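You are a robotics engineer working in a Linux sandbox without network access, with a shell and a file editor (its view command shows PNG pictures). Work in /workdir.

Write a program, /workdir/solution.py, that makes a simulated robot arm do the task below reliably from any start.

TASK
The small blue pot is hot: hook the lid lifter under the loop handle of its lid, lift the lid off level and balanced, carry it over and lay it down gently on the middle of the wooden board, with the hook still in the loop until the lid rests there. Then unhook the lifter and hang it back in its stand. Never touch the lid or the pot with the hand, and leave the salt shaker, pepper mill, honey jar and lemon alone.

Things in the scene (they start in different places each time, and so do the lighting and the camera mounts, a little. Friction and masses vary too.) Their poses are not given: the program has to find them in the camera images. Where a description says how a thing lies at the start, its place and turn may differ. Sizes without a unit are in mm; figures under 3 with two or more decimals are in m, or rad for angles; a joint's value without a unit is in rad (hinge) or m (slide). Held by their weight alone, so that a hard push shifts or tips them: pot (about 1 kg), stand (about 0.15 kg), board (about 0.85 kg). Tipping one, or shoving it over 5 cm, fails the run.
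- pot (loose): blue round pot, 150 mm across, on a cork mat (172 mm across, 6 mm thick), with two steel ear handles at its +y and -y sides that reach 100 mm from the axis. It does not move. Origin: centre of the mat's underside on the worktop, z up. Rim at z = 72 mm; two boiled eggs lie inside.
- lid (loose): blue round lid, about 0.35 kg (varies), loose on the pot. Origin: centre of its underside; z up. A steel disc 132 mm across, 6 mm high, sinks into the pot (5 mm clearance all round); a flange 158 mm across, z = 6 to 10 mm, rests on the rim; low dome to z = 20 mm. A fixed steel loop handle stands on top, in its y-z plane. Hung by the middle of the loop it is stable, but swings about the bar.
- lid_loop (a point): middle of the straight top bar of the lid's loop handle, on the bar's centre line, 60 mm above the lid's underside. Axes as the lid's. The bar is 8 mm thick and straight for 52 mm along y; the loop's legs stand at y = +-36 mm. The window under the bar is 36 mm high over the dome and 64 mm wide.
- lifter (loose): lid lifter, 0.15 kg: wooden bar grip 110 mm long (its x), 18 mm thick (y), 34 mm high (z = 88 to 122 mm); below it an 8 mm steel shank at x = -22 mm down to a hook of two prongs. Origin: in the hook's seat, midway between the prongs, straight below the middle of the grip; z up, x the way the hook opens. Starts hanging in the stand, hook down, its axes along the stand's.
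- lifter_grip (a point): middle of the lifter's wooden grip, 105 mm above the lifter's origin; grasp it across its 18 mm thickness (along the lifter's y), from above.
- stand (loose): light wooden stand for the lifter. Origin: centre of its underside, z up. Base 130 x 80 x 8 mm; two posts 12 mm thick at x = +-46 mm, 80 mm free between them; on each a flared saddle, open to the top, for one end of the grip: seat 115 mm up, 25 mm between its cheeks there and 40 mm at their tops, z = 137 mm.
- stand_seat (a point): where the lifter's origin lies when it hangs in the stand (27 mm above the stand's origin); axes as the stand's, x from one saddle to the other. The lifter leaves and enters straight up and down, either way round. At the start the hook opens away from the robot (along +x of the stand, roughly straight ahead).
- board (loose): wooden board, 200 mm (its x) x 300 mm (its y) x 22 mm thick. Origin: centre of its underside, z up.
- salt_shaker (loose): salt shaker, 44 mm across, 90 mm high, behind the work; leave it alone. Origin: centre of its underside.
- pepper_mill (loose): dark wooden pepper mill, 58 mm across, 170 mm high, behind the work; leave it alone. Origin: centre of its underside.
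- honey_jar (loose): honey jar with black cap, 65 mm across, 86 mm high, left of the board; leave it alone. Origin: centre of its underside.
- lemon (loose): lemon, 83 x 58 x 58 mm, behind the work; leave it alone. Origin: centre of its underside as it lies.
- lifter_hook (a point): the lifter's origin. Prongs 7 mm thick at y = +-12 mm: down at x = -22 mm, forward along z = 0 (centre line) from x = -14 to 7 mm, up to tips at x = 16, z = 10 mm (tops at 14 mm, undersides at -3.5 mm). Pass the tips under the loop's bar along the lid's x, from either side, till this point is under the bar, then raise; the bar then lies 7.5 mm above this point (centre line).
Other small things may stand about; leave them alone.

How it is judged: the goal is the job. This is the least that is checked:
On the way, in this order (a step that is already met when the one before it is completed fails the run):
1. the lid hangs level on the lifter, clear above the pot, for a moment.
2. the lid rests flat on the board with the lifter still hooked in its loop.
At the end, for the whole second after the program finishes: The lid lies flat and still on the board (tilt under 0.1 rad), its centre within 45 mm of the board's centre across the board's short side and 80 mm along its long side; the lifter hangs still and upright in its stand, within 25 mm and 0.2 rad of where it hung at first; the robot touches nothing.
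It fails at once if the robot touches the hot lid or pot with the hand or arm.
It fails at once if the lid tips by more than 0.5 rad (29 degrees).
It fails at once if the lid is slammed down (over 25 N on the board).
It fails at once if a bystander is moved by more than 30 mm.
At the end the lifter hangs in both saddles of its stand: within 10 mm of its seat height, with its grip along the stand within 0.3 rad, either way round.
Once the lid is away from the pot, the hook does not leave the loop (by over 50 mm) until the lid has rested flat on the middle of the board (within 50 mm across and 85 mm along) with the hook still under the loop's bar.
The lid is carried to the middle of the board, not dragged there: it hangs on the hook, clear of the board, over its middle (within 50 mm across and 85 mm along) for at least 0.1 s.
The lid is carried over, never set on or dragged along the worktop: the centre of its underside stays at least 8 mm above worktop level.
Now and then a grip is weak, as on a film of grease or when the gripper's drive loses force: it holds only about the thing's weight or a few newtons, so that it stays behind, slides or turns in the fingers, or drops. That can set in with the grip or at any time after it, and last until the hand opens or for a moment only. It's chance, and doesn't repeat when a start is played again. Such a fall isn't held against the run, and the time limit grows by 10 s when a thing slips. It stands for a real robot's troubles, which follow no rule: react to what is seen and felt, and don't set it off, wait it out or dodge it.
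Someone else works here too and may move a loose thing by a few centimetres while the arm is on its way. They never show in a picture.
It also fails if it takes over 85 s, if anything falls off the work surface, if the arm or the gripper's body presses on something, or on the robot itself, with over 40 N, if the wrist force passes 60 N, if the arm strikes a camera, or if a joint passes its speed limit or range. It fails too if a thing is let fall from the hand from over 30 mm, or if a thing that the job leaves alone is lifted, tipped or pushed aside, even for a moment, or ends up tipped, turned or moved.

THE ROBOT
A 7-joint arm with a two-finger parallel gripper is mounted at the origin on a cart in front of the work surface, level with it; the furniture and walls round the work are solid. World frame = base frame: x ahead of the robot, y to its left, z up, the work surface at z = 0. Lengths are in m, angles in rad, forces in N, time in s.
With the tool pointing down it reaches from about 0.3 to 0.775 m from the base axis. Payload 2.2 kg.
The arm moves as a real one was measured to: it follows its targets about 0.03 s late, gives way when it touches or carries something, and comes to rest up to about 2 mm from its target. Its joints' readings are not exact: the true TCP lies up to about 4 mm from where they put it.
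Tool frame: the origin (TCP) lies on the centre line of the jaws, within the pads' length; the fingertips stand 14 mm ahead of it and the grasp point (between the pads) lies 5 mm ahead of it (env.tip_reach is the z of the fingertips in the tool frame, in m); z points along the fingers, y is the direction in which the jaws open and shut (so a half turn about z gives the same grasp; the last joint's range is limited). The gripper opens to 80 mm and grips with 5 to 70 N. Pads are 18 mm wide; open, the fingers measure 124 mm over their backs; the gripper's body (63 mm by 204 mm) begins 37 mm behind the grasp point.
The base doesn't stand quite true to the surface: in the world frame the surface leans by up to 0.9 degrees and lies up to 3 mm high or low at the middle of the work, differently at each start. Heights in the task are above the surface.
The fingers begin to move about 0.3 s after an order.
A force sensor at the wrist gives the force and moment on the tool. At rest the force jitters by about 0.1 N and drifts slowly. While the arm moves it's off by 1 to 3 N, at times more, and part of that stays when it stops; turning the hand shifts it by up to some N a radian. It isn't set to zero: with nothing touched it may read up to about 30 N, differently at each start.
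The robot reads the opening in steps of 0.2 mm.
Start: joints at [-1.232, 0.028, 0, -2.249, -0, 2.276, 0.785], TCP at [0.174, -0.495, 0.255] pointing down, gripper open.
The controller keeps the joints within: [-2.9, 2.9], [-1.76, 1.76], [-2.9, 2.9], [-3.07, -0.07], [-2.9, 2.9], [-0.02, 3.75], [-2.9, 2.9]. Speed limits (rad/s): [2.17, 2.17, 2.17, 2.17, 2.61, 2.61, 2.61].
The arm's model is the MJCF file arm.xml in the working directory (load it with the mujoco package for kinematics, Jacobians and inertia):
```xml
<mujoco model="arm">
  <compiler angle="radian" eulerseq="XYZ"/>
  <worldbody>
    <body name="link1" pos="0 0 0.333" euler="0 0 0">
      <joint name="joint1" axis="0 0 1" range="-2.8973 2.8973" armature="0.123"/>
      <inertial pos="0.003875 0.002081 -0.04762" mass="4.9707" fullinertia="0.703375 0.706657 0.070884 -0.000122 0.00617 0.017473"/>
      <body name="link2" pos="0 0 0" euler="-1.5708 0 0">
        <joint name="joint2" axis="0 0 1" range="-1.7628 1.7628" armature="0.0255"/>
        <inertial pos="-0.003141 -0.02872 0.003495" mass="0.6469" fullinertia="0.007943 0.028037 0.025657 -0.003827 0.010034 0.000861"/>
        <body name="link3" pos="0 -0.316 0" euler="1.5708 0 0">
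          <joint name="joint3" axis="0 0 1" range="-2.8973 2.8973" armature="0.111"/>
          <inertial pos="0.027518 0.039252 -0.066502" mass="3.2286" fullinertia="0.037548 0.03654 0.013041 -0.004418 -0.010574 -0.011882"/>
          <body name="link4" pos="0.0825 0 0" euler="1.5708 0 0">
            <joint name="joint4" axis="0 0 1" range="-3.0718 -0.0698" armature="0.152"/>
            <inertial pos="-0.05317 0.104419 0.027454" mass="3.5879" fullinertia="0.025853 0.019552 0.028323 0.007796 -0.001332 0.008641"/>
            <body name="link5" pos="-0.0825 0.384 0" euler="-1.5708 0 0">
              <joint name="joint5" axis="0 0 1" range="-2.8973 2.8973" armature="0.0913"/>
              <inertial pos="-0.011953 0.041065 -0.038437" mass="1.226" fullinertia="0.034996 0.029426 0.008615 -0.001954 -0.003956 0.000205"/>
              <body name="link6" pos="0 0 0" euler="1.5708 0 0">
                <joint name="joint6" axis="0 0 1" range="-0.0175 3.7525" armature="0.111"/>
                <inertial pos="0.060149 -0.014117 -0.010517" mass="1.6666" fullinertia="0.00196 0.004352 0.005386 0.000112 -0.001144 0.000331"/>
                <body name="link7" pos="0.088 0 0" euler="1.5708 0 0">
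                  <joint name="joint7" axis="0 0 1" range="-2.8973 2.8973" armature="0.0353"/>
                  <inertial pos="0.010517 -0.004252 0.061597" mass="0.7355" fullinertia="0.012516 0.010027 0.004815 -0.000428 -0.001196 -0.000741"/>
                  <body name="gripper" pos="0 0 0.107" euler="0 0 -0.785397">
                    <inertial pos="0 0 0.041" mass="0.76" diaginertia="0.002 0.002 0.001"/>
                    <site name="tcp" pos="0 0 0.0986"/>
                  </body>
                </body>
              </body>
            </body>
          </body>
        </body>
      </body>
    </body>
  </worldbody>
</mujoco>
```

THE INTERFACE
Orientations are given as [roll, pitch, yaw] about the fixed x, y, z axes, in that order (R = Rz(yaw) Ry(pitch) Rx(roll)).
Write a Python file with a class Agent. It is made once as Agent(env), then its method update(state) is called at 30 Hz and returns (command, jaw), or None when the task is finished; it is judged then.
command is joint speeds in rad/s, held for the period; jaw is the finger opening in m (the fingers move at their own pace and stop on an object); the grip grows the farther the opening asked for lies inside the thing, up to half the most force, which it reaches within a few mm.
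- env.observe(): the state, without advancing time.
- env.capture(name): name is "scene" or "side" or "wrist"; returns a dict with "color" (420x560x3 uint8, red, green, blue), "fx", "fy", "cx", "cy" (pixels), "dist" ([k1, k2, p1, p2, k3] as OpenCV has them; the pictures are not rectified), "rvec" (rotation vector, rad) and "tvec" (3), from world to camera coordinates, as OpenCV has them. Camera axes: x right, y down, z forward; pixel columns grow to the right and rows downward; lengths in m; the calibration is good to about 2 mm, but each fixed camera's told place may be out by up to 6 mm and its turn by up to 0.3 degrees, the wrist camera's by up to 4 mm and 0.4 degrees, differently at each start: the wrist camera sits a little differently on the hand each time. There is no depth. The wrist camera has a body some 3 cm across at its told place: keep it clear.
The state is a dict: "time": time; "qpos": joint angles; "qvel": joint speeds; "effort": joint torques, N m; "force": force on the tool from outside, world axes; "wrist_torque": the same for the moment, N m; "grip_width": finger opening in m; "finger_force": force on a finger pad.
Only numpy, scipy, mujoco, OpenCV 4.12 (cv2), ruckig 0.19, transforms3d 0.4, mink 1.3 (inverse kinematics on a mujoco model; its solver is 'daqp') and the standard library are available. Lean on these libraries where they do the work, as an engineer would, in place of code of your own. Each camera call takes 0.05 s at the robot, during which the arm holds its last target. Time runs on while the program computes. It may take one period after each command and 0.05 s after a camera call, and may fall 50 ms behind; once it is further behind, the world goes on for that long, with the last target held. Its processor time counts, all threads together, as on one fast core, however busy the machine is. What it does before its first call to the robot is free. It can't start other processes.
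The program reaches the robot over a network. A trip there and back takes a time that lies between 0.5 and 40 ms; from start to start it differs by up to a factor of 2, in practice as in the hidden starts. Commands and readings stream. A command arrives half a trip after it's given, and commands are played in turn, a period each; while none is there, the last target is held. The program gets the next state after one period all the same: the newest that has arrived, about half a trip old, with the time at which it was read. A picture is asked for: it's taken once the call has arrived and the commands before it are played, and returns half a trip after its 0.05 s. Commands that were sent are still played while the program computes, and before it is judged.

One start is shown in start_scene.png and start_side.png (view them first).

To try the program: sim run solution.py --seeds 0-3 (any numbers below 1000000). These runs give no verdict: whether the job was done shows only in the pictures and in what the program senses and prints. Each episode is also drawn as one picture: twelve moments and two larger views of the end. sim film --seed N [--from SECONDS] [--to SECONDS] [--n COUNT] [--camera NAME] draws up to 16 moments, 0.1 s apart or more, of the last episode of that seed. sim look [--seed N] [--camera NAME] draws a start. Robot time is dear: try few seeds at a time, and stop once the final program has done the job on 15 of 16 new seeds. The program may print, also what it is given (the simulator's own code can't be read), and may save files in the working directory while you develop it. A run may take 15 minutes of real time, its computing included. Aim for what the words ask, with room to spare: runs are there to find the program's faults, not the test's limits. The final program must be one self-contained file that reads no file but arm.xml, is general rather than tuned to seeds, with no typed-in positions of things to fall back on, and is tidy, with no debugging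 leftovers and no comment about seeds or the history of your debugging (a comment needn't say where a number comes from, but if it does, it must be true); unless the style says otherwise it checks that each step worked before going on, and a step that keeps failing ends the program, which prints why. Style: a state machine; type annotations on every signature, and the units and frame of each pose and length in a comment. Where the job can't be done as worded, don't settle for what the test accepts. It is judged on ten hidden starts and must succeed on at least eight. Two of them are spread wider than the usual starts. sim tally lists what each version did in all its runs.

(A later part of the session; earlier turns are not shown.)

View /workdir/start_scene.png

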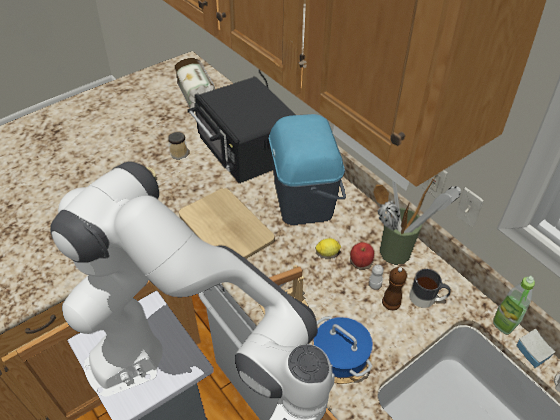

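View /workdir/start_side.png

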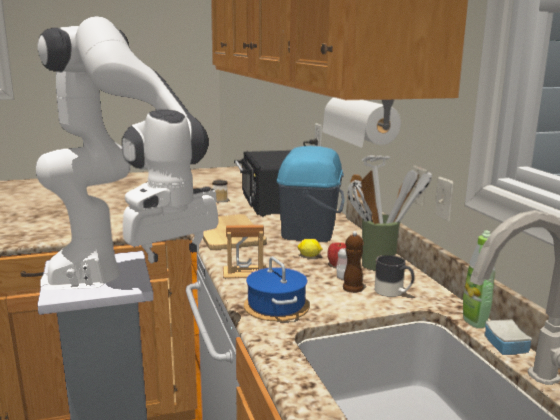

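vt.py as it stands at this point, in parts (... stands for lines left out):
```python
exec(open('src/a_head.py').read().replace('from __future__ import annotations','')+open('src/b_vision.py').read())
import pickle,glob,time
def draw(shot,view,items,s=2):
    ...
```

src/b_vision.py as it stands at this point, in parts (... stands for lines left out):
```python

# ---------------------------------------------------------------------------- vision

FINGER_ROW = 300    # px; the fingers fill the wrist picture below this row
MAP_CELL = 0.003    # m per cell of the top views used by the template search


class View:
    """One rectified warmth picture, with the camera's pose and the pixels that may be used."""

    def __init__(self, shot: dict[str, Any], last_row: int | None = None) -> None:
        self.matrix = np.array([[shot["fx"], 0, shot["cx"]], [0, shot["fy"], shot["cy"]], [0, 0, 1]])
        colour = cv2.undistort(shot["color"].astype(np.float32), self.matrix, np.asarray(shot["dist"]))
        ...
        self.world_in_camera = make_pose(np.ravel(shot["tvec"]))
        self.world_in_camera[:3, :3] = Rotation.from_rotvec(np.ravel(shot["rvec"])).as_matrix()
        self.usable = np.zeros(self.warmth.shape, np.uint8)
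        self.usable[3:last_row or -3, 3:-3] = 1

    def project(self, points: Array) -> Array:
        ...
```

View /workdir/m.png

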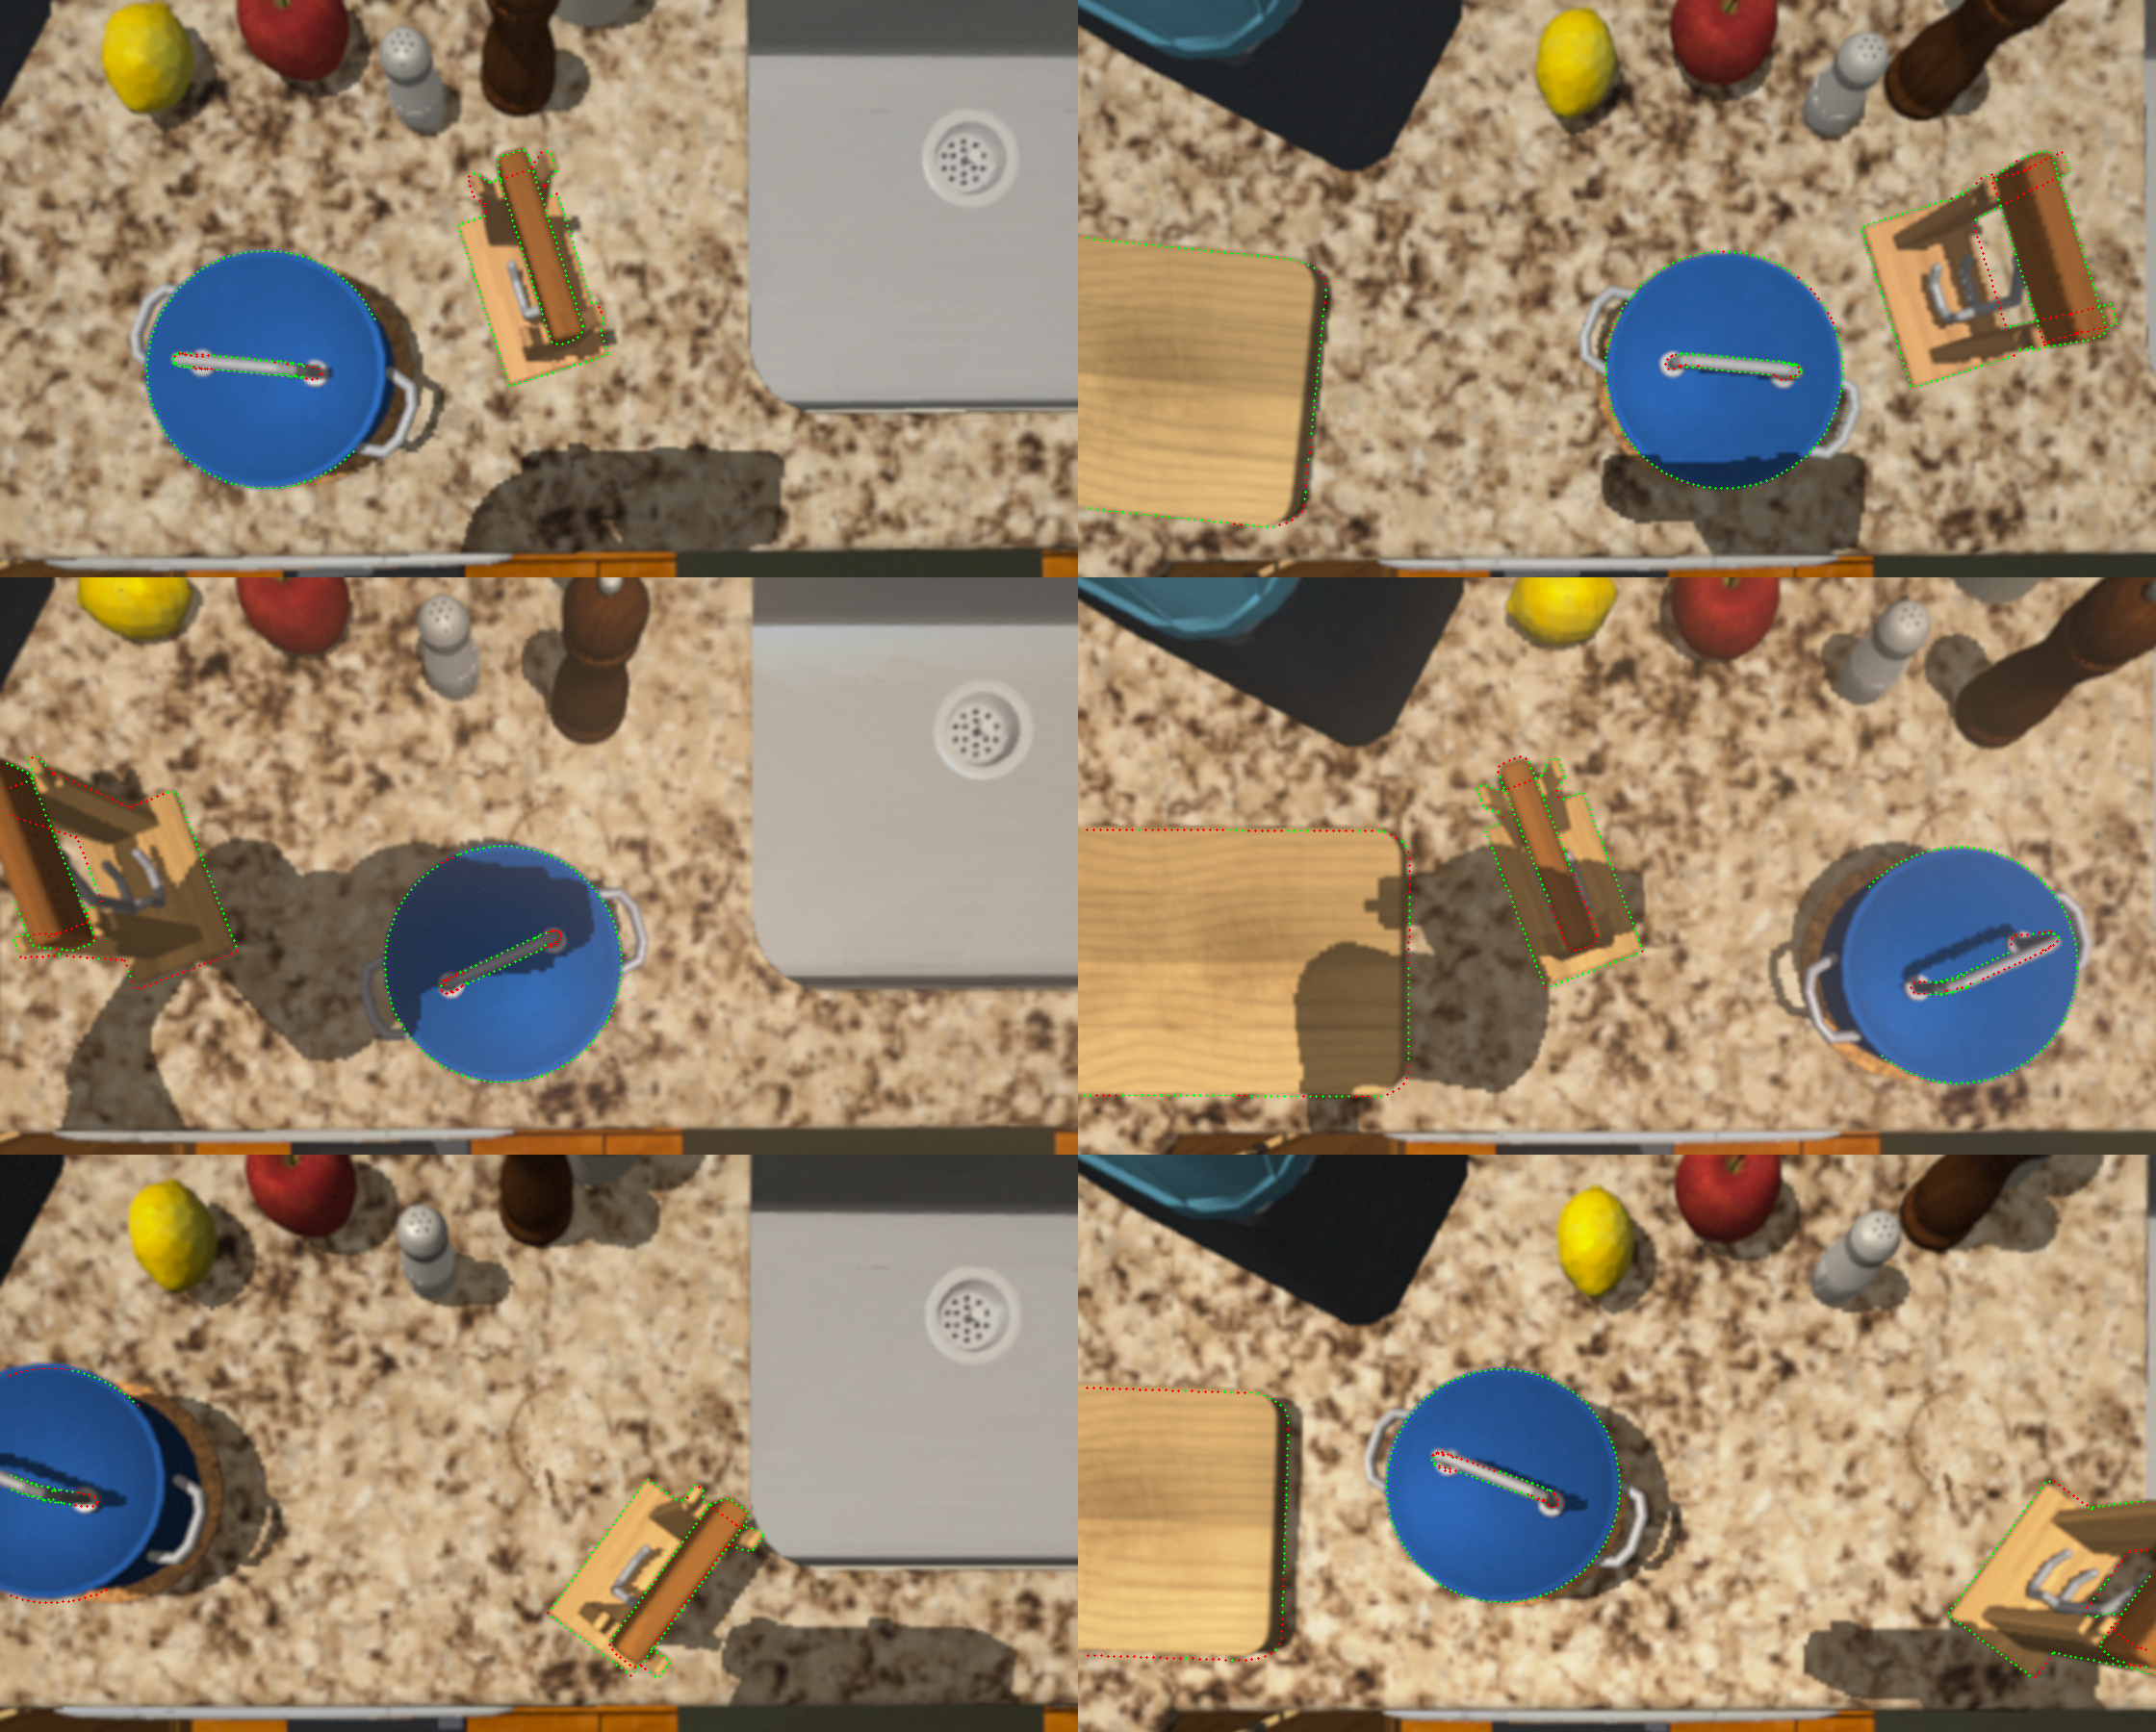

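```bash
cd /workdir; python - <<'E'
s=open('src/b_vision.py').read()
s=s.replace('''FINGER_ROW = 300    # px; the fingers fill the wrist picture below this row
MAP_CELL = 0.003    #''','''MAP_CELL = 0.003  #''')
s=s.replace(", last_row: int | None = None","").replace("3:last_row or -3","3:-3")
open('src/b_vision.py','w').write(s)
E
cat > src/c_arm.py <<'E'

# ---------------------------------------------------------------------------- arm

PERIOD = 1 / 30                                                 # s
JOINT_SPEED_LIMITS = (2.17, 2.17, 2.17, 2.17, 2.61, 2.61, 2.61)  # rad/s
POINT_DOWN = make_pose(roll=np.pi)                              # tool axes in an upright frame

Motion = Generator[Array, None, Any]  # yields joint speeds (rad/s), one set per period


@dataclass(frozen=True)
class Pace:
    """Speed, acceleration and jerk limits of the TCP (m, s); turning gets four times these in rad."""
    speed: float
    acceleration: float
    jerk: float


FREE = Pace(0.40, 1.0, 6.0)
WITH_LIFTER = Pace(0.30, 0.7, 4.0)
WITH_LID = Pace(0.22, 0.35, 0.7)    # acceleration builds up over about one swing of the lid
NEAR = Pace(0.08, 0.4, 3.0)
TOUCH = Pace(0.025, 0.2, 2.0)


class Arm:
    """Straight-line moves of the TCP, and what the arm senses."""

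    def __init__(self) -> None:
        model = mujoco.MjModel.from_xml_path("arm.xml")
        self.commanded, self.measured = mink.Configuration(model), mink.Configuration(model)
        self.reach_task = mink.FrameTask("tcp", "site", position_cost=1.0, orientation_cost=0.5)
        self.elbow_task = mink.PostureTask(model, cost=[0, 0, 0.02, 0, 0, 0, 0], gain=0.1)
        self.elbow_task.set_target(np.zeros(7))
        speeds = {f"joint{i + 1}": 0.75 * limit for i, limit in enumerate(JOINT_SPEED_LIMITS)}
        self.limits = [mink.ConfigurationLimit(model, min_distance_from_limits=0.03),
                       mink.VelocityLimit(model, speeds)]
        self.path = ruckig.InputParameter(6)    # TCP x, y, z (m), roll, pitch, yaw (rad); world
        self.path.synchronization = ruckig.Synchronization.Phase
        self.state: dict[str, Any] = {}
        self.forces: deque[Array] = deque(maxlen=3)  # N, world
        self.jaw = 0.08                              # m, opening asked for

    def sense(self, state: dict[str, Any]) -> None:
        """Take in a new robot state."""
        self.measured.update(state["qpos"])
        self.forces.append(state["force"])
        if not self.state:
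            self.commanded.update(state["qpos"])
            self.path.current_position = self.coordinates(self.tcp)
        self.state = state

    @property
    def tcp(self) -> Array:
        """World pose of the TCP according to the joint readings."""
        return self.measured.get_transform_frame_to_world("tcp", "site").as_matrix()

    @property
    def target(self) -> Array:
        """World pose to which the TCP was last sent."""
        return make_pose(self.path.current_position[:3], *self.path.current_position[3:]) @ POINT_DOWN

    @property
    def force(self) -> Array:
        """Smoothed force on the tool (N, world), with an unknown offset."""
        return np.mean(self.forces, axis=0)

    @staticmethod
    def coordinates(tcp: Array) -> list[float]:
        """A world pose of the TCP as the six coordinates of the path."""
        return [*tcp[:3, 3], *Rotation.from_matrix((tcp @ POINT_DOWN)[:3, :3]).as_euler("xyz")]

    def move(self, goals: Sequence[Array], pace: Pace, force_limit: float = 15.0, corner: float = 0.02) -> Motion:
        """Move the TCP through world poses, cutting corners by a length (m).

        Stops short and returns False if the force changes by more than force_limit (N).
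        """
        path, step, planner = self.path, ruckig.OutputParameter(6), ruckig.Ruckig(6, PERIOD)
        path.max_velocity, path.max_acceleration, path.max_jerk = (
            [limit] * 3 + [4 * limit] * 3 for limit in (pace.speed, pace.acceleration, pace.jerk))
        force_before = self.force
        for goal in goals:
            path.target_position = self.coordinates(goal)
            while goal is goals[-1] or distance(self.target, goal) > corner:
                if np.linalg.norm(self.force - force_before) > force_limit:
                    self.halt()
                    return False
                result = planner.update(path, step)
                step.pass_to_input(path)
                yield self.follow()
                if result != ruckig.Result.Working:
                    break
        return True

    def follow(self) -> Array:
        """Joint speeds (rad/s) that bring the TCP to its target within one period."""
        self.reach_task.set_target(mink.SE3.from_matrix(self.target))
        speeds = mink.solve_ik(self.commanded, [self.reach_task, self.elbow_task], PERIOD, "daqp", 1e-6,
                               limits=self.limits)
        self.commanded.integrate_inplace(speeds, PERIOD)
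        return speeds

    def halt(self) -> None:
        """Drop the rest of the path; the next move starts from rest."""
        self.path.current_velocity, self.path.current_acceleration = [0.0] * 6, [0.0] * 6

    def wait(self, seconds: float) -> Motion:
        """Hold the target."""
        for _ in range(round(seconds / PERIOD)):
            yield np.zeros(7)

    def set_jaw(self, opening: float) -> Motion:
        """Order an opening (m) and wait until the fingers have stopped."""
        self.jaw = opening
        yield from self.wait(0.45)
        for _ in range(20):
            before = self.state["grip_width"]
            yield from self.wait(0.1)
            if abs(self.state["grip_width"] - before) < 0.0005:
                break

    def hand_parts(self) -> tuple[Array, ...]:
        """Fingers and underside of the gripper's body, as vertices (m) in the tool frame."""
        inner = self.state["grip_width"] / 2
        fingers = [box((-0.01, 0.01), (side * inner, side * (inner + 0.024)), (-0.04, 0.014)) for side in (-1, 1)]
        return (*fingers, box((-0.032, 0.032), (-0.1, 0.1), (-0.05, -0.032)))

E
cat > src/d_task.py <<'E'

# ---------------------------------------------------------------------------- task

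# The hand leans back from the lifter's upright, which keeps the wrist away from the wall cabinets.
GRASP_IN_LIFTER = (make_pose((0, 0, GRIP_Z + 0.001), pitch=-0.15) @ POINT_DOWN
                   @ make_pose((0, 0, -0.005)))  # TCP in the lifter's frame
JAW_OPEN = 0.055    # m
TRAVEL_Z = 0.19     # m, world; a load travels with its lowest point here, above the pepper mill
LANE_X = 0.48       # m, world; long moves stay this near, clear of the things at the back
SURVEY_Y = (-0.28, 0.12, 0.38, -0.45)  # m, world; where the hand looks down from
MAX_ATTEMPTS = 4    # of any one step


class State(Enum):
    SURVEY = auto()
    GRASP = auto()
    TAKE_OUT = auto()
    HOOK = auto()
    LIFT_LID = auto()
    CARRY = auto()
    LAY_DOWN = auto()
    UNHOOK = auto()
    HANG = auto()
    RELEASE = auto()
    RECOVER = auto()
    DONE = auto()


class StepFailed(Exception):
    """A step's check failed; the machine goes on with the given state, or the same one if None."""

    def __init__(self, reason: str, then: State | None = None) -> None:
        super().__init__(reason)
        self.then = then


def raised(pose: Array, z: float) -> Array:
    """A world pose moved straight up or down to the world height z (m)."""
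    return make_pose((0, 0, z - pose[2, 3])) @ pose


def within_lane(pose: Array, x: float = LANE_X) -> Array:
    """A world pose pulled towards the robot until its world x is at most x (m)."""
    return make_pose((min(x - pose[0, 3], 0), 0, 0)) @ pose


class Agent:
    """State machine: each state is a generator of joint speeds that returns the next state."""

    def __init__(self, env: Any) -> None:
        self.env = env
        self.arm = Arm()
        # Latest world poses of the things.
        self.lifter = self.stand = self.lid = self.board = np.eye(4)
        self.lifter_in_tool: Array | None = None    # None while the hand is empty
        self.grasped_as = np.eye(4)                 # lifter in the tool frame when the jaws had shut
        self.lid_delivered = False
        self.steps: dict[State, Callable[[], Motion]] = {
            State.SURVEY: self.survey, State.GRASP: self.grasp, State.TAKE_OUT: self.take_out,
            State.HOOK: self.hook, State.LIFT_LID: self.lift_lid, State.CARRY: self.carry,
            State.LAY_DOWN: self.lay_down, State.UNHOOK: self.unhook, State.HANG: self.hang,
            State.RELEASE: self.release, State.RECOVER: self.recover}
        self.machine = self.run()

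    def update(self, state: dict[str, Any]) -> tuple[Array, float] | None:
        """Joint speeds (rad/s) and jaw opening (m) for the next period, or None at the end."""
        self.arm.sense(state)
        speeds = next(self.machine, None)
        return None if speeds is None else (speeds, self.arm.jaw)

    def run(self) -> Motion:
        """Step from state to state until the job is done or one step keeps failing."""
        state, failures = State.SURVEY, Counter()
        while state is not State.DONE:
            try:
                state = yield from self.watch_grip(self.steps[state]())
            except StepFailed as failure:
                failures[state] += 1
                print(f"{self.arm.state['time']:.1f} s, {state.name}: {failure}")
                if failures[state] >= MAX_ATTEMPTS or failure.then is State.DONE:
                    print(f"Giving up in {state.name}: {failure}")
                    return
                state = failure.then or state
        print(f"{self.arm.state['time']:.1f} s: the lid lies on the board and the lifter hangs in its stand")

    def watch_grip(self, step: Motion) -> Motion:
        """Run a step, breaking it off if the jaws shut on nothing while they should hold the lifter."""
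        while True:
            if self.lifter_in_tool is not None and self.arm.state["grip_width"] < GRIP_THICKNESS - 0.006:
                self.lifter_in_tool = None
                self.arm.halt()
                raise StepFailed("the lifter has left the hand", State.RECOVER)
            try:
                yield next(step)
            except StopIteration as end:
                return end.value

    # ---- helpers

    @property
    def held(self) -> Array:
        """World pose of the lifter in the hand."""
        return self.arm.tcp @ self.lifter_in_tool

    @property
    def has_slipped(self) -> bool:
        """Whether the lifter has slid or turned in the fingers since they shut."""
        change = np.linalg.inv(self.grasped_as) @ self.lifter_in_tool
        return bool(np.linalg.norm(transform(change, (0, 0, GRIP_Z)) - (0, 0, GRIP_Z)) > 0.003
                    or tilt_of(change) > 0.06)

    def move_hand(self, goals: Sequence[Array], pace: Pace, force_limit: float = 15.0) -> Motion:
        """Move the TCP through world poses; on meeting something, back off and fail the step."""
        start = self.arm.target
        if not (yield from self.arm.move(goals, pace, force_limit)):
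            back = start[:3, 3] - self.arm.target[:3, 3]
            back *= min(1.0, 0.02 / max(np.linalg.norm(back), 1e-6))
            yield from self.arm.move([make_pose(back) @ self.arm.target], NEAR, np.inf)
            raise StepFailed("ran into something")

    def move_lifter(self, goals: Sequence[Array], pace: Pace, force_limit: float = 15.0) -> Motion:
        """Move the held lifter through world poses."""
        tool_in_lifter = np.linalg.inv(self.lifter_in_tool)
        yield from self.move_hand([goal @ tool_in_lifter for goal in goals], pace, force_limit)

    def travel(self, goal: Array, height: float, pace: Pace) -> Motion:
        """Take the held lifter up to a world height (m) and along the lane to above a world pose."""
        start, goal = raised(upright(self.held), height), raised(goal, height)
        route = [start] if self.held[2, 3] < height - 0.02 else []
        if distance(start, goal) > 0.15:
            for end, share in ((start, 0.25), (goal, 0.75)):
                if end[0, 3] > LANE_X + 0.02:
                    route.append(within_lane(make_pose(start[:3, 3] + share * (goal - start)[:3, 3],
                                                       yaw=yaw_of(start) + share * (yaw_of(goal) - yaw_of(start)))))
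        yield from self.move_lifter(route + [goal], pace)

    def look(self) -> Motion:
        """Return a wrist camera view, after measuring in it how the lifter sits in the hand."""
        yield from self.arm.wait(0.13)
        view = View(self.env.capture("wrist"))
        self.arm.sense(self.env.observe())
        view.ignore(self.arm.hand_parts(), self.arm.tcp, 16)
        if self.lifter_in_tool is not None:
            self.measure_hold(view)
            view.ignore(LIFTER_PARTS, self.held, 4)
        return view

    def measure_hold(self, view: View) -> None:
        """Update the lifter's pose in the hand: between the pads it can slide, and turn about their axis."""
        middle = make_pose((0, 0, GRIP_Z))
        grip = Shape((GRIP_BAR - (0, 0, GRIP_Z),), GRIP.warmth)
        guesses = [self.held @ middle @ make_pose((0, 0, -sink), pitch=turn)
                   for sink in (0, 0.012) for turn in (0, 0.15, -0.15, 0.35, -0.35, 0.6, -0.6)]
        fit = best_fit([view], [grip], guesses, (0.005, 0.003, 0.01, 0.0005, 0.1, 0.003), (30, 15, 7, 3))
        if fit.score < GOOD_FIT:
            raise StepFailed("cannot make out the lifter in the hand")
        self.lifter_in_tool = np.linalg.inv(self.arm.tcp) @ fit.pose @ np.linalg.inv(middle)

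    @staticmethod
    def require(fit: Fit, name: str, then: State | None = None) -> Array:
        """The world pose of a fit; fails the step if the fit is poor."""
        if fit.score < GOOD_FIT:
            raise StepFailed(f"cannot see the {name} where it should be", then)
        return upright(fit.pose)

    def see_lid(self, view: View) -> Fit:
        """The lid on the pot, near where it was last seen."""
        return find_lid([view], area_near(self.lid), LID_DISC_ON_POT, self.lid[2, 3])

    def see_hooked_lid(self, view: View) -> Fit:
        """The lid under the hook, where the grip hides its loop."""
        guess = upright(self.held) @ make_pose((0, 0, -HOOK_CARRY_Z))
        return fit_outline([view], [LID_DISC], guess, (0.01, 0.01, 0.01, 0.01, 0.01, 1e-4), (20, 10, 5, 3))

    # ---- states

    def survey(self) -> Motion:
        """Look down on the worktop until the lifter, the lid and the board are found."""
        self.arm.jaw = JAW_OPEN
        views = []
        for y in SURVEY_Y:
            yield from self.move_hand([make_pose((0.40, y, 0.42), pitch=-0.32) @ POINT_DOWN], FREE)
            views.append((yield from self.look()))
            if len(views) < 2:
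                continue
            fits = {"lifter": find_lifter(views, WITHIN_REACH), "board": find_board(views, WITHIN_REACH),
                    "lid": find_lid(views, WITHIN_REACH, LID_DISC_ON_POT, LID_ON_POT_Z)}
            if all(fit.score >= GOOD_FIT for fit in fits.values()):
                break
        self.lifter, self.board, self.lid = (self.require(fit, name) for name, fit in fits.items())
        return State.GRASP

    def grasp(self) -> Motion:
        """Close in on the hanging lifter, looking again on the way, and shut the jaws on its grip."""
        self.arm.jaw = JAW_OPEN
        yield from self.move_hand([self.lifter @ make_pose((-0.03, 0, 0.10)) @ GRASP_IN_LIFTER], FREE)
        view = yield from self.look()
        self.lifter = self.require(find_lifter([view], area_near(self.lifter)), "lifter", State.SURVEY)
        yield from self.move_hand([self.lifter @ make_pose((0, 0, 0.04)) @ GRASP_IN_LIFTER], WITH_LIFTER)
        view = yield from self.look()
        seen = self.require(fit_outline([view], [GRIP], self.lifter, reaches=(20, 10, 5, 3)), "lifter")
        moved, self.lifter = distance(seen, self.lifter), seen
        if moved > 0.008:
            raise StepFailed("the lifter has been moved")
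        self.stand = self.lifter @ make_pose((0, 0, -SEAT_Z))
        yield from self.move_hand([self.lifter @ GRASP_IN_LIFTER], NEAR, 6.0)
        yield from self.arm.set_jaw(0.0)
        if abs(self.arm.state["grip_width"] - GRIP_THICKNESS) > 0.003:
            raise StepFailed("the jaws did not shut on the grip", State.RELEASE)
        self.lifter_in_tool = np.linalg.inv(self.arm.tcp) @ self.lifter
        yield from self.look()
        self.grasped_as = self.lifter_in_tool
        return State.TAKE_OUT

    def take_out(self) -> Motion:
        """Raise the lifter a little, see that it came along, and then right out of the stand."""
        yield from self.move_hand([make_pose((0, 0, 0.010)) @ self.arm.target], NEAR, 8.0)
        yield from self.look()
        if self.has_slipped:
            raise StepFailed("the lifter slips in the fingers", State.RELEASE)
        yield from self.move_lifter([raised(upright(self.held), TRAVEL_Z - 0.015)], WITH_LIFTER)
        yield from self.look()
        if self.has_slipped:
            raise StepFailed("the lifter slips in the fingers", State.HANG)
        return State.HOOK

    def hook(self) -> Motion:
        """Look at the lid from two heights, then pass the hook under the bar of its loop."""
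        before_loop = make_pose((-0.075, 0, HOOK_PASS_Z))  # lifter in the lid's frame
        yield from self.travel(self.lid @ before_loop, TRAVEL_Z, WITH_LIFTER)
        self.lid = self.require(self.see_lid((yield from self.look())), "lid")
        if not self.has_slipped:
            start = self.lid @ before_loop
            yield from self.move_lifter([raised(start, TRAVEL_Z - 0.02), start], WITH_LIFTER, 8.0)
            seen = self.require(self.see_lid((yield from self.look())), "lid")
            moved, self.lid = distance(seen, self.lid), seen
        if self.has_slipped:
            raise StepFailed("the lifter slips in the fingers", State.HANG)
        if moved > 0.012:
            raise StepFailed("the lid has been moved")
        yield from self.move_lifter([self.lid @ make_pose((x, 0, HOOK_PASS_Z)) for x in (-0.05, 0.002)], NEAR, 5.0)
        return State.LIFT_LID

    def lift_lid(self) -> Motion:
        """Take up the lid's weight, see that the grip holds, and lift the lid clear of the pot."""
        yield from self.move_lifter([self.lid @ make_pose((0.002, 0, HOOK_CARRY_Z + 0.007))], TOUCH)
        yield from self.look()
        if self.has_slipped:
            raise StepFailed("the lifter slips under the lid's weight", State.UNHOOK)
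        yield from self.move_lifter([self.lid @ make_pose((0.002, 0, HOOK_CARRY_Z + 0.045))], WITH_LID)
        yield from self.arm.wait(0.2)
        fit = self.see_hooked_lid((yield from self.look()))
        if fit.score < GOOD_FIT or fit.pose[2, 3] < self.lid[2, 3] + 0.02:
            raise StepFailed("the lid did not come up with the hook", State.UNHOOK)
        return State.CARRY

    def carry(self) -> Motion:
        """Carry the lid over the other things until it hangs above the board."""
        yield from self.travel(self.board, TRAVEL_Z + HOOK_CARRY_Z, WITH_LID)
        return State.LAY_DOWN

    def lay_down(self) -> Motion:
        """Lower the lid on to the middle of the board, looking at the board again on the way."""
        for gap in (0.04, 0.012):
            view = yield from self.look()
            view.ignore([FLANGE], upright(self.held) @ make_pose((0, 0, -HOOK_CARRY_Z)), 12)
            self.board = self.require(find_board([view], area_near(self.board)), "board")
            self.lid = self.board @ make_pose((0, 0, BOARD_TOP_Z))
            yield from self.move_lifter([self.lid @ make_pose((0, 0, HOOK_CARRY_Z + gap))], WITH_LID)
        yield from self.move_lifter([self.lid @ make_pose((0, 0, HOOK_CARRY_Z - 0.012))], TOUCH, 8.0)
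        yield from self.arm.wait(0.3)
        self.lid = self.require(self.see_hooked_lid((yield from self.look())), "lid")
        if self.held[2, 3] - self.lid[2, 3] > HOOK_CARRY_Z - 0.004:
            raise StepFailed("the lid still hangs on the hook")
        self.lid_delivered = True
        return State.UNHOOK

    def unhook(self) -> Motion:
        """Sink the hook below the bar and draw it back out of the loop."""
        yield from self.move_lifter([self.lid @ make_pose((0, 0, HOOK_PASS_Z))], NEAR, 6.0)
        yield from self.move_lifter([self.lid @ make_pose((-0.045, 0, HOOK_PASS_Z))], NEAR, 5.0)
        yield from self.move_lifter([self.lid @ make_pose((-0.055, 0, BAR_Z + 0.015))], WITH_LIFTER, 6.0)
        view = yield from self.look()
        self.require(fit_outline([view], [LID_DISC if self.lid_delivered else LID_DISC_ON_POT], self.lid), "lid")
        return State.HANG

    def hang(self) -> Motion:
        """Find the stand from beside and from above it, and lower the lifter into its saddles."""
        beside = within_lane(self.stand @ make_pose((-0.04, -0.08, 0)), LANE_X + 0.05)
        yield from self.travel(beside, TRAVEL_Z, WITH_LIFTER)
        view = yield from self.look()
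        self.stand = self.require(find_stand([view], area_near(self.stand)), "stand")
        yield from self.move_lifter([raised(self.stand, TRAVEL_Z - 0.015)], WITH_LIFTER)
        view = yield from self.look()
        seen = self.require(fit_outline([view], [STAND], self.stand), "stand")
        if distance(seen, self.stand) > 0.010:
            self.stand = seen
            raise StepFailed("the stand has been moved")
        self.lifter = self.stand @ make_pose((0, 0, SEAT_Z))
        yield from self.move_lifter([self.lifter @ make_pose((0, 0, 0.03))], Pace(0.15, 0.6, 4), 6.0)
        yield from self.arm.wait(0.1)
        below_seat = self.lifter @ make_pose((0, 0, -0.012)) @ np.linalg.inv(self.lifter_in_tool)
        yield from self.arm.move([below_seat], TOUCH, 3.0)
        if self.held[2, 3] > self.lifter[2, 3] + 0.009:
            raise StepFailed("the lifter stopped above its seat")
        return State.RELEASE

    def release(self) -> Motion:
        """Let go of the lifter, rise, and see that it hangs in the stand."""
        self.lifter_in_tool = None
        yield from self.arm.set_jaw(JAW_OPEN)
        yield from self.move_hand([make_pose((0, 0, 0.04)) @ self.arm.target,
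                                   self.lifter @ make_pose((-0.03, 0, 0.10)) @ GRASP_IN_LIFTER], WITH_LIFTER)
        view = yield from self.look()
        self.lifter = self.require(find_lifter([view], area_near(self.lifter)), "lifter", State.RECOVER)
        return State.DONE if self.lid_delivered else State.GRASP

    def recover(self) -> Motion:
        """Placeholder."""
        yield from self.arm.wait(0.5)
        yield from self.arm.move([within_lane(raised(self.arm.target, 0.38))], FREE)
        yield from self.look()
        self.env.capture("scene"); self.env.capture("side")
        raise StepFailed("dropped", State.DONE)
E
cat > src/z_dev.py <<'E'


import pickle as _pk, time as _tm, os as _os
_Base=Agent
class _Env:
    def __init__(s,e,a): s.e=e; s.a=a; s.tip_reach=e.tip_reach
    def observe(s): return s.e.observe()
    def capture(s,n):
        c=s.e.capture(n); s.a.shots.append(dict(c,name=n,t=s.a.arm.state['time'],tcp=s.a.arm.tcp,w=s.a.arm.state['grip_width'],st=s.a.cur,lit=s.a.lifter_in_tool,fits=[])); return c
_fo=fit_outline
def fit_outline(views,shapes,*a,**k):
    f=_fo(views,shapes,*a,**k); _A.shots[-1]['fits'].append(([(s.parts,s.warmth,s.contrast,s.hidden_by) for s in shapes],f.pose,f.support,f.fill,views[-1].usable.astype(bool))); return f
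class Agent(_Base):
    def __init__(s,env):
        global _A; _A=s
        s.shots=[]; s.log=[]; s.cur=''; s.fn='data/r_%d.pkl'%(_tm.time()*1000); s.tl=[]
        super().__init__(_Env(env,s))
        def wrap(k,f):
            def g():
                s.cur=k.name; s.tl.append('%s %.1f'%(k.name,s.arm.state['time'])); s.save(); return (yield from f())
            return g
        s.steps={k:wrap(k,f) for k,f in s.steps.items()}
    def save(s,force=False):
        if force or s.cur=='RECOVER': _pk.dump((s.shots,s.log),open(s.fn,'wb'))
    def update(s,st):
        r=super().update(st)
        s.log.append((st,s.cur,s.arm.tcp,s.arm.target,s.lifter_in_tool))
        if r is None or (st['time']>80 and len(s.log)%30==0): s.save(True)
        if r is None: print(s.fn,' '.join(s.tl))
        return r
E
cat > build.sh <<'E'
cat src/a_head.py src/b_vision.py src/c_arm.py src/d_task.py > solution.py; cat solution.py src/z_dev.py > dev.py
E
cat > rep.py <<'E'
from vt import *
import sys
f=sys.argv[1] if len(sys.argv)>1 and sys.argv[1]!='-' else sorted(glob.glob('data/r_*'))[-1]
S,L=pickle.load(open(f,'rb')); ims=[]
for i,c in enumerate(S):
    v=View(c); print(i,c['st'],'%.1f'%c['t'],c['name'],'tcp',(c['tcp'][:3,3]*1000).round(1))
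    im=cv2.undistort(c['color'],v.matrix,np.asarray(c['dist']))[...,::-1].copy()
    best={}
    for sh,pose,sup,fill,us in c['fits']:
        k=(len(sh),len(sh[0][0]),round(sh[0][0][0].sum(),4))
        n=best.get(k,(0,)*6)[5]+1
        if k not in best or sup*fill>best[k][2]*best[k][3]: best[k]=(sh,pose,sup,fill,us,n)
        else: best[k]=best[k][:5]+(n,)
    for k,(sh,pose,sup,fill,us,n) in best.items():
        hand=sh[0][0][0][:,2].min()<-0.01
        name='hand' if hand else 'lid+loop' if len(sh)==2 else 'stand' if k[1]>3 else 'disc' if sh[0][2]<0 else 'grip' if sh[0][0][0][:,2].min()>.05 else 'board'
        rel=np.linalg.inv(c['tcp']@make_pose(roll=np.pi))@pose if hand else pose
        print('     %-8s'%name,(rel[:3,3]*1000).round(1),Rotation.from_matrix(rel[:3,:3]).as_euler('xyz').round(3),'%.2f %.2f n=%d'%(sup,fill,n))
        v.usable=us.astype(np.uint8)
        for s in sh:
            s=Shape(*s); p,px,nn=outline(v,s,pose)
            if len(p):
                for a,b in zip(px,edge_offsets(v,s,px,nn,3)): cv2.circle(im,tuple(np.round(a).astype(int)),1,(0,255,0) if abs(b)<1.5 else (0,0,255),-1)
    cv2.putText(im,'%d %s %.1f'%(i,c['st'],c['t']),(5,20),0,.7,(255,255,255),2); ims.append(im)
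if len(sys.argv)>2: a,b=map(int,sys.argv[2].split(':')); ims=ims[a:b]
while len(ims)%4: ims.append(ims[0]*0)
cv2.imwrite('m.png',np.vstack([np.hstack(ims[i:i+4]) for i in range(0,len(ims),4)]))
E
sh build.sh; sim run dev.py --seeds 0; python rep.py
```

View /workdir/m.png

```text
seed 0: ran (41.14 s, 0.78 s of it while the program computed)
  peaks (forces smoothed over 0.04 s; joint_speed as a share of its limit): {'wrist_N': 6.66, 'joint_speed': 0.64}
  printed:
    39.8 s: the lid lies on the board and the lifter hangs in its stand
    data/r_1799217360688.pkl SURVEY 0.0 GRASP 3.3 TAKE_OUT 8.5 HOOK 10.5 LIFT_LID 14.8 CARRY 17.9 LAY_DOWN 22.1 UNHOOK 27.3 HANG 29.6 RELEASE 37.5
seed 0 drawn, picture: /workdir/pics/film_6_0.png
1 run
0 SURVEY 1.5 wrist tcp [ 399.5 -280.2  419.5]
1 SURVEY 3.3 wrist tcp [400.  120.1 419.7]
     grip     [ 533.3 -300.2   17. ] [-0.    -0.     0.303] 1.00 1.00 n=1
     board    [466.  333.3   2.7] [ 0.003  0.    -0.108] 0.90 1.00 n=1
     disc     [ 466.4 -117.9   59.2] [0.001 0.001 0.004] 0.87 0.93 n=1
     lid+loop [ 466.5 -117.9   59.4] [ 0.001  0.001 -0.083] 0.63 0.93 n=1
2 GRASP 5.6 wrist tcp [ 504.9 -309.3  227.4]
     grip     [ 530.5 -301.9   22.8] [0.    0.    0.301] 1.00 0.98 n=1
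3 GRASP 6.5 wrist tcp [ 530.1 -302.5  173.4]
     grip     [ 530.2 -302.5   22.8] [ 0.    -0.     0.299] 1.00 0.99 n=1
4 GRASP 8.5 wrist tcp [ 529.4 -303.1  133.2]
     hand     [ 0.2 -1.1 -3.6] [ 0.     0.158 -0.   ] 1.00 1.00 n=1
5 TAKE_OUT 9.2 wrist tcp [ 529.5 -302.2  142.9]
     hand     [ 0.2 -1.  -3.5] [ 0.     0.162 -0.001] 1.00 1.00 n=1
6 TAKE_OUT 10.4 wrist tcp [ 528.6 -301.9  282.6]
     hand     [ 0.1 -1.1 -2.8] [ 0.     0.176 -0.001] 1.00 1.00 n=1
7 HOOK 12.2 wrist tcp [ 390.3 -110.3  296.8]
     hand     [ 0.4 -1.1 -3.9] [ 0.     0.147 -0.001] 0.90 0.98 n=1
     disc     [ 465.8 -120.3   59.4] [ 0.    -0.     0.009] 1.00 0.92 n=1
     lid+loop [ 466.  -120.3   59.3] [ 0.     0.003 -0.083] 0.58 0.92 n=1
8 HOOK 13.4 wrist tcp [ 390.4 -113.   200.2]
     hand     [ 0.4 -1.2 -3.7] [ 0.     0.149 -0.   ] 0.87 0.97 n=1
     disc     [ 464.7 -121.8   61.6] [ 0.     0.    -0.019] 1.00 0.92 n=1
     lid+loop [ 465.1 -121.9   61.9] [ 0.002  0.005 -0.097] 0.66 0.92 n=1
9 LIFT_LID 16.2 wrist tcp [ 465.7 -120.2  226.7]
     hand     [ 0.5 -1.2 -3.6] [0.001 0.148 0.002] 0.94 0.97 n=1
10 LIFT_LID 17.9 wrist tcp [ 465.7 -119.9  263.9]
     hand     [ 0.5 -1.3 -3.6] [0.001 0.147 0.003] 0.95 0.97 n=1
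     disc     [ 463.1 -120.6   98.3] [ 0.003 -0.001 -0.094] 1.00 0.94 n=1
11 LAY_DOWN 22.3 wrist tcp [464.5 334.3 347.2]
     hand     [ 0.5 -1.4 -3.6] [0.001 0.149 0.004] 0.95 0.97 n=1
     board    [466.9 332.5  -0.6] [-0.     0.    -0.113] 0.87 1.00 n=1
12 LAY_DOWN 24.4 wrist tcp [464.9 334.  219.7]
     hand     [ 0.5 -1.4 -3.5] [0.001 0.15  0.004] 0.97 0.97 n=1
     board    [467.3 330.5   0.8] [ 0.     0.002 -0.113] 0.89 1.00 n=1
13 LAY_DOWN 27.2 wrist tcp [466.1 332.5 171. ]
     hand     [ 0.5 -1.4 -3.7] [0.001 0.147 0.004] 0.98 0.98 n=1
     disc     [461.9 330.2  20.7] [ 0.004 -0.    -0.112] 1.00 0.93 n=1
14 UNHOOK 29.5 wrist tcp [406.4 337.5 203.8]
     hand     [ 0.3 -1.3 -3.7] [0.001 0.151 0.003] 0.94 0.99 n=1
     disc     [462.1 330.6  19.8] [-0.     0.    -0.113] 1.00 0.96 n=1
15 HANG 33.7 wrist tcp [ 514.7 -389.8  296.9]
     hand     [ 0.2 -1.2 -4.3] [0.001 0.151 0.002] 1.00 1.00 n=1
     stand    [ 530.9 -298.1   -7.1] [ 0.005 -0.001  0.305] 0.81 0.99 n=1
16 HANG 34.9 wrist tcp [ 529.9 -297.4  282.9]
     hand     [ 0.3 -1.1 -3.7] [0.001 0.152 0.002] 1.00 1.00 n=1
     stand    [ 530.5 -298.9   -6.6] [0.    0.    0.299] 1.00 1.00 n=1
17 RELEASE 39.7 wrist tcp [ 501.3 -307.1  230.6]
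     grip     [ 531.3 -298.2   22.5] [0.    0.    0.306] 1.00 0.98 n=1
```

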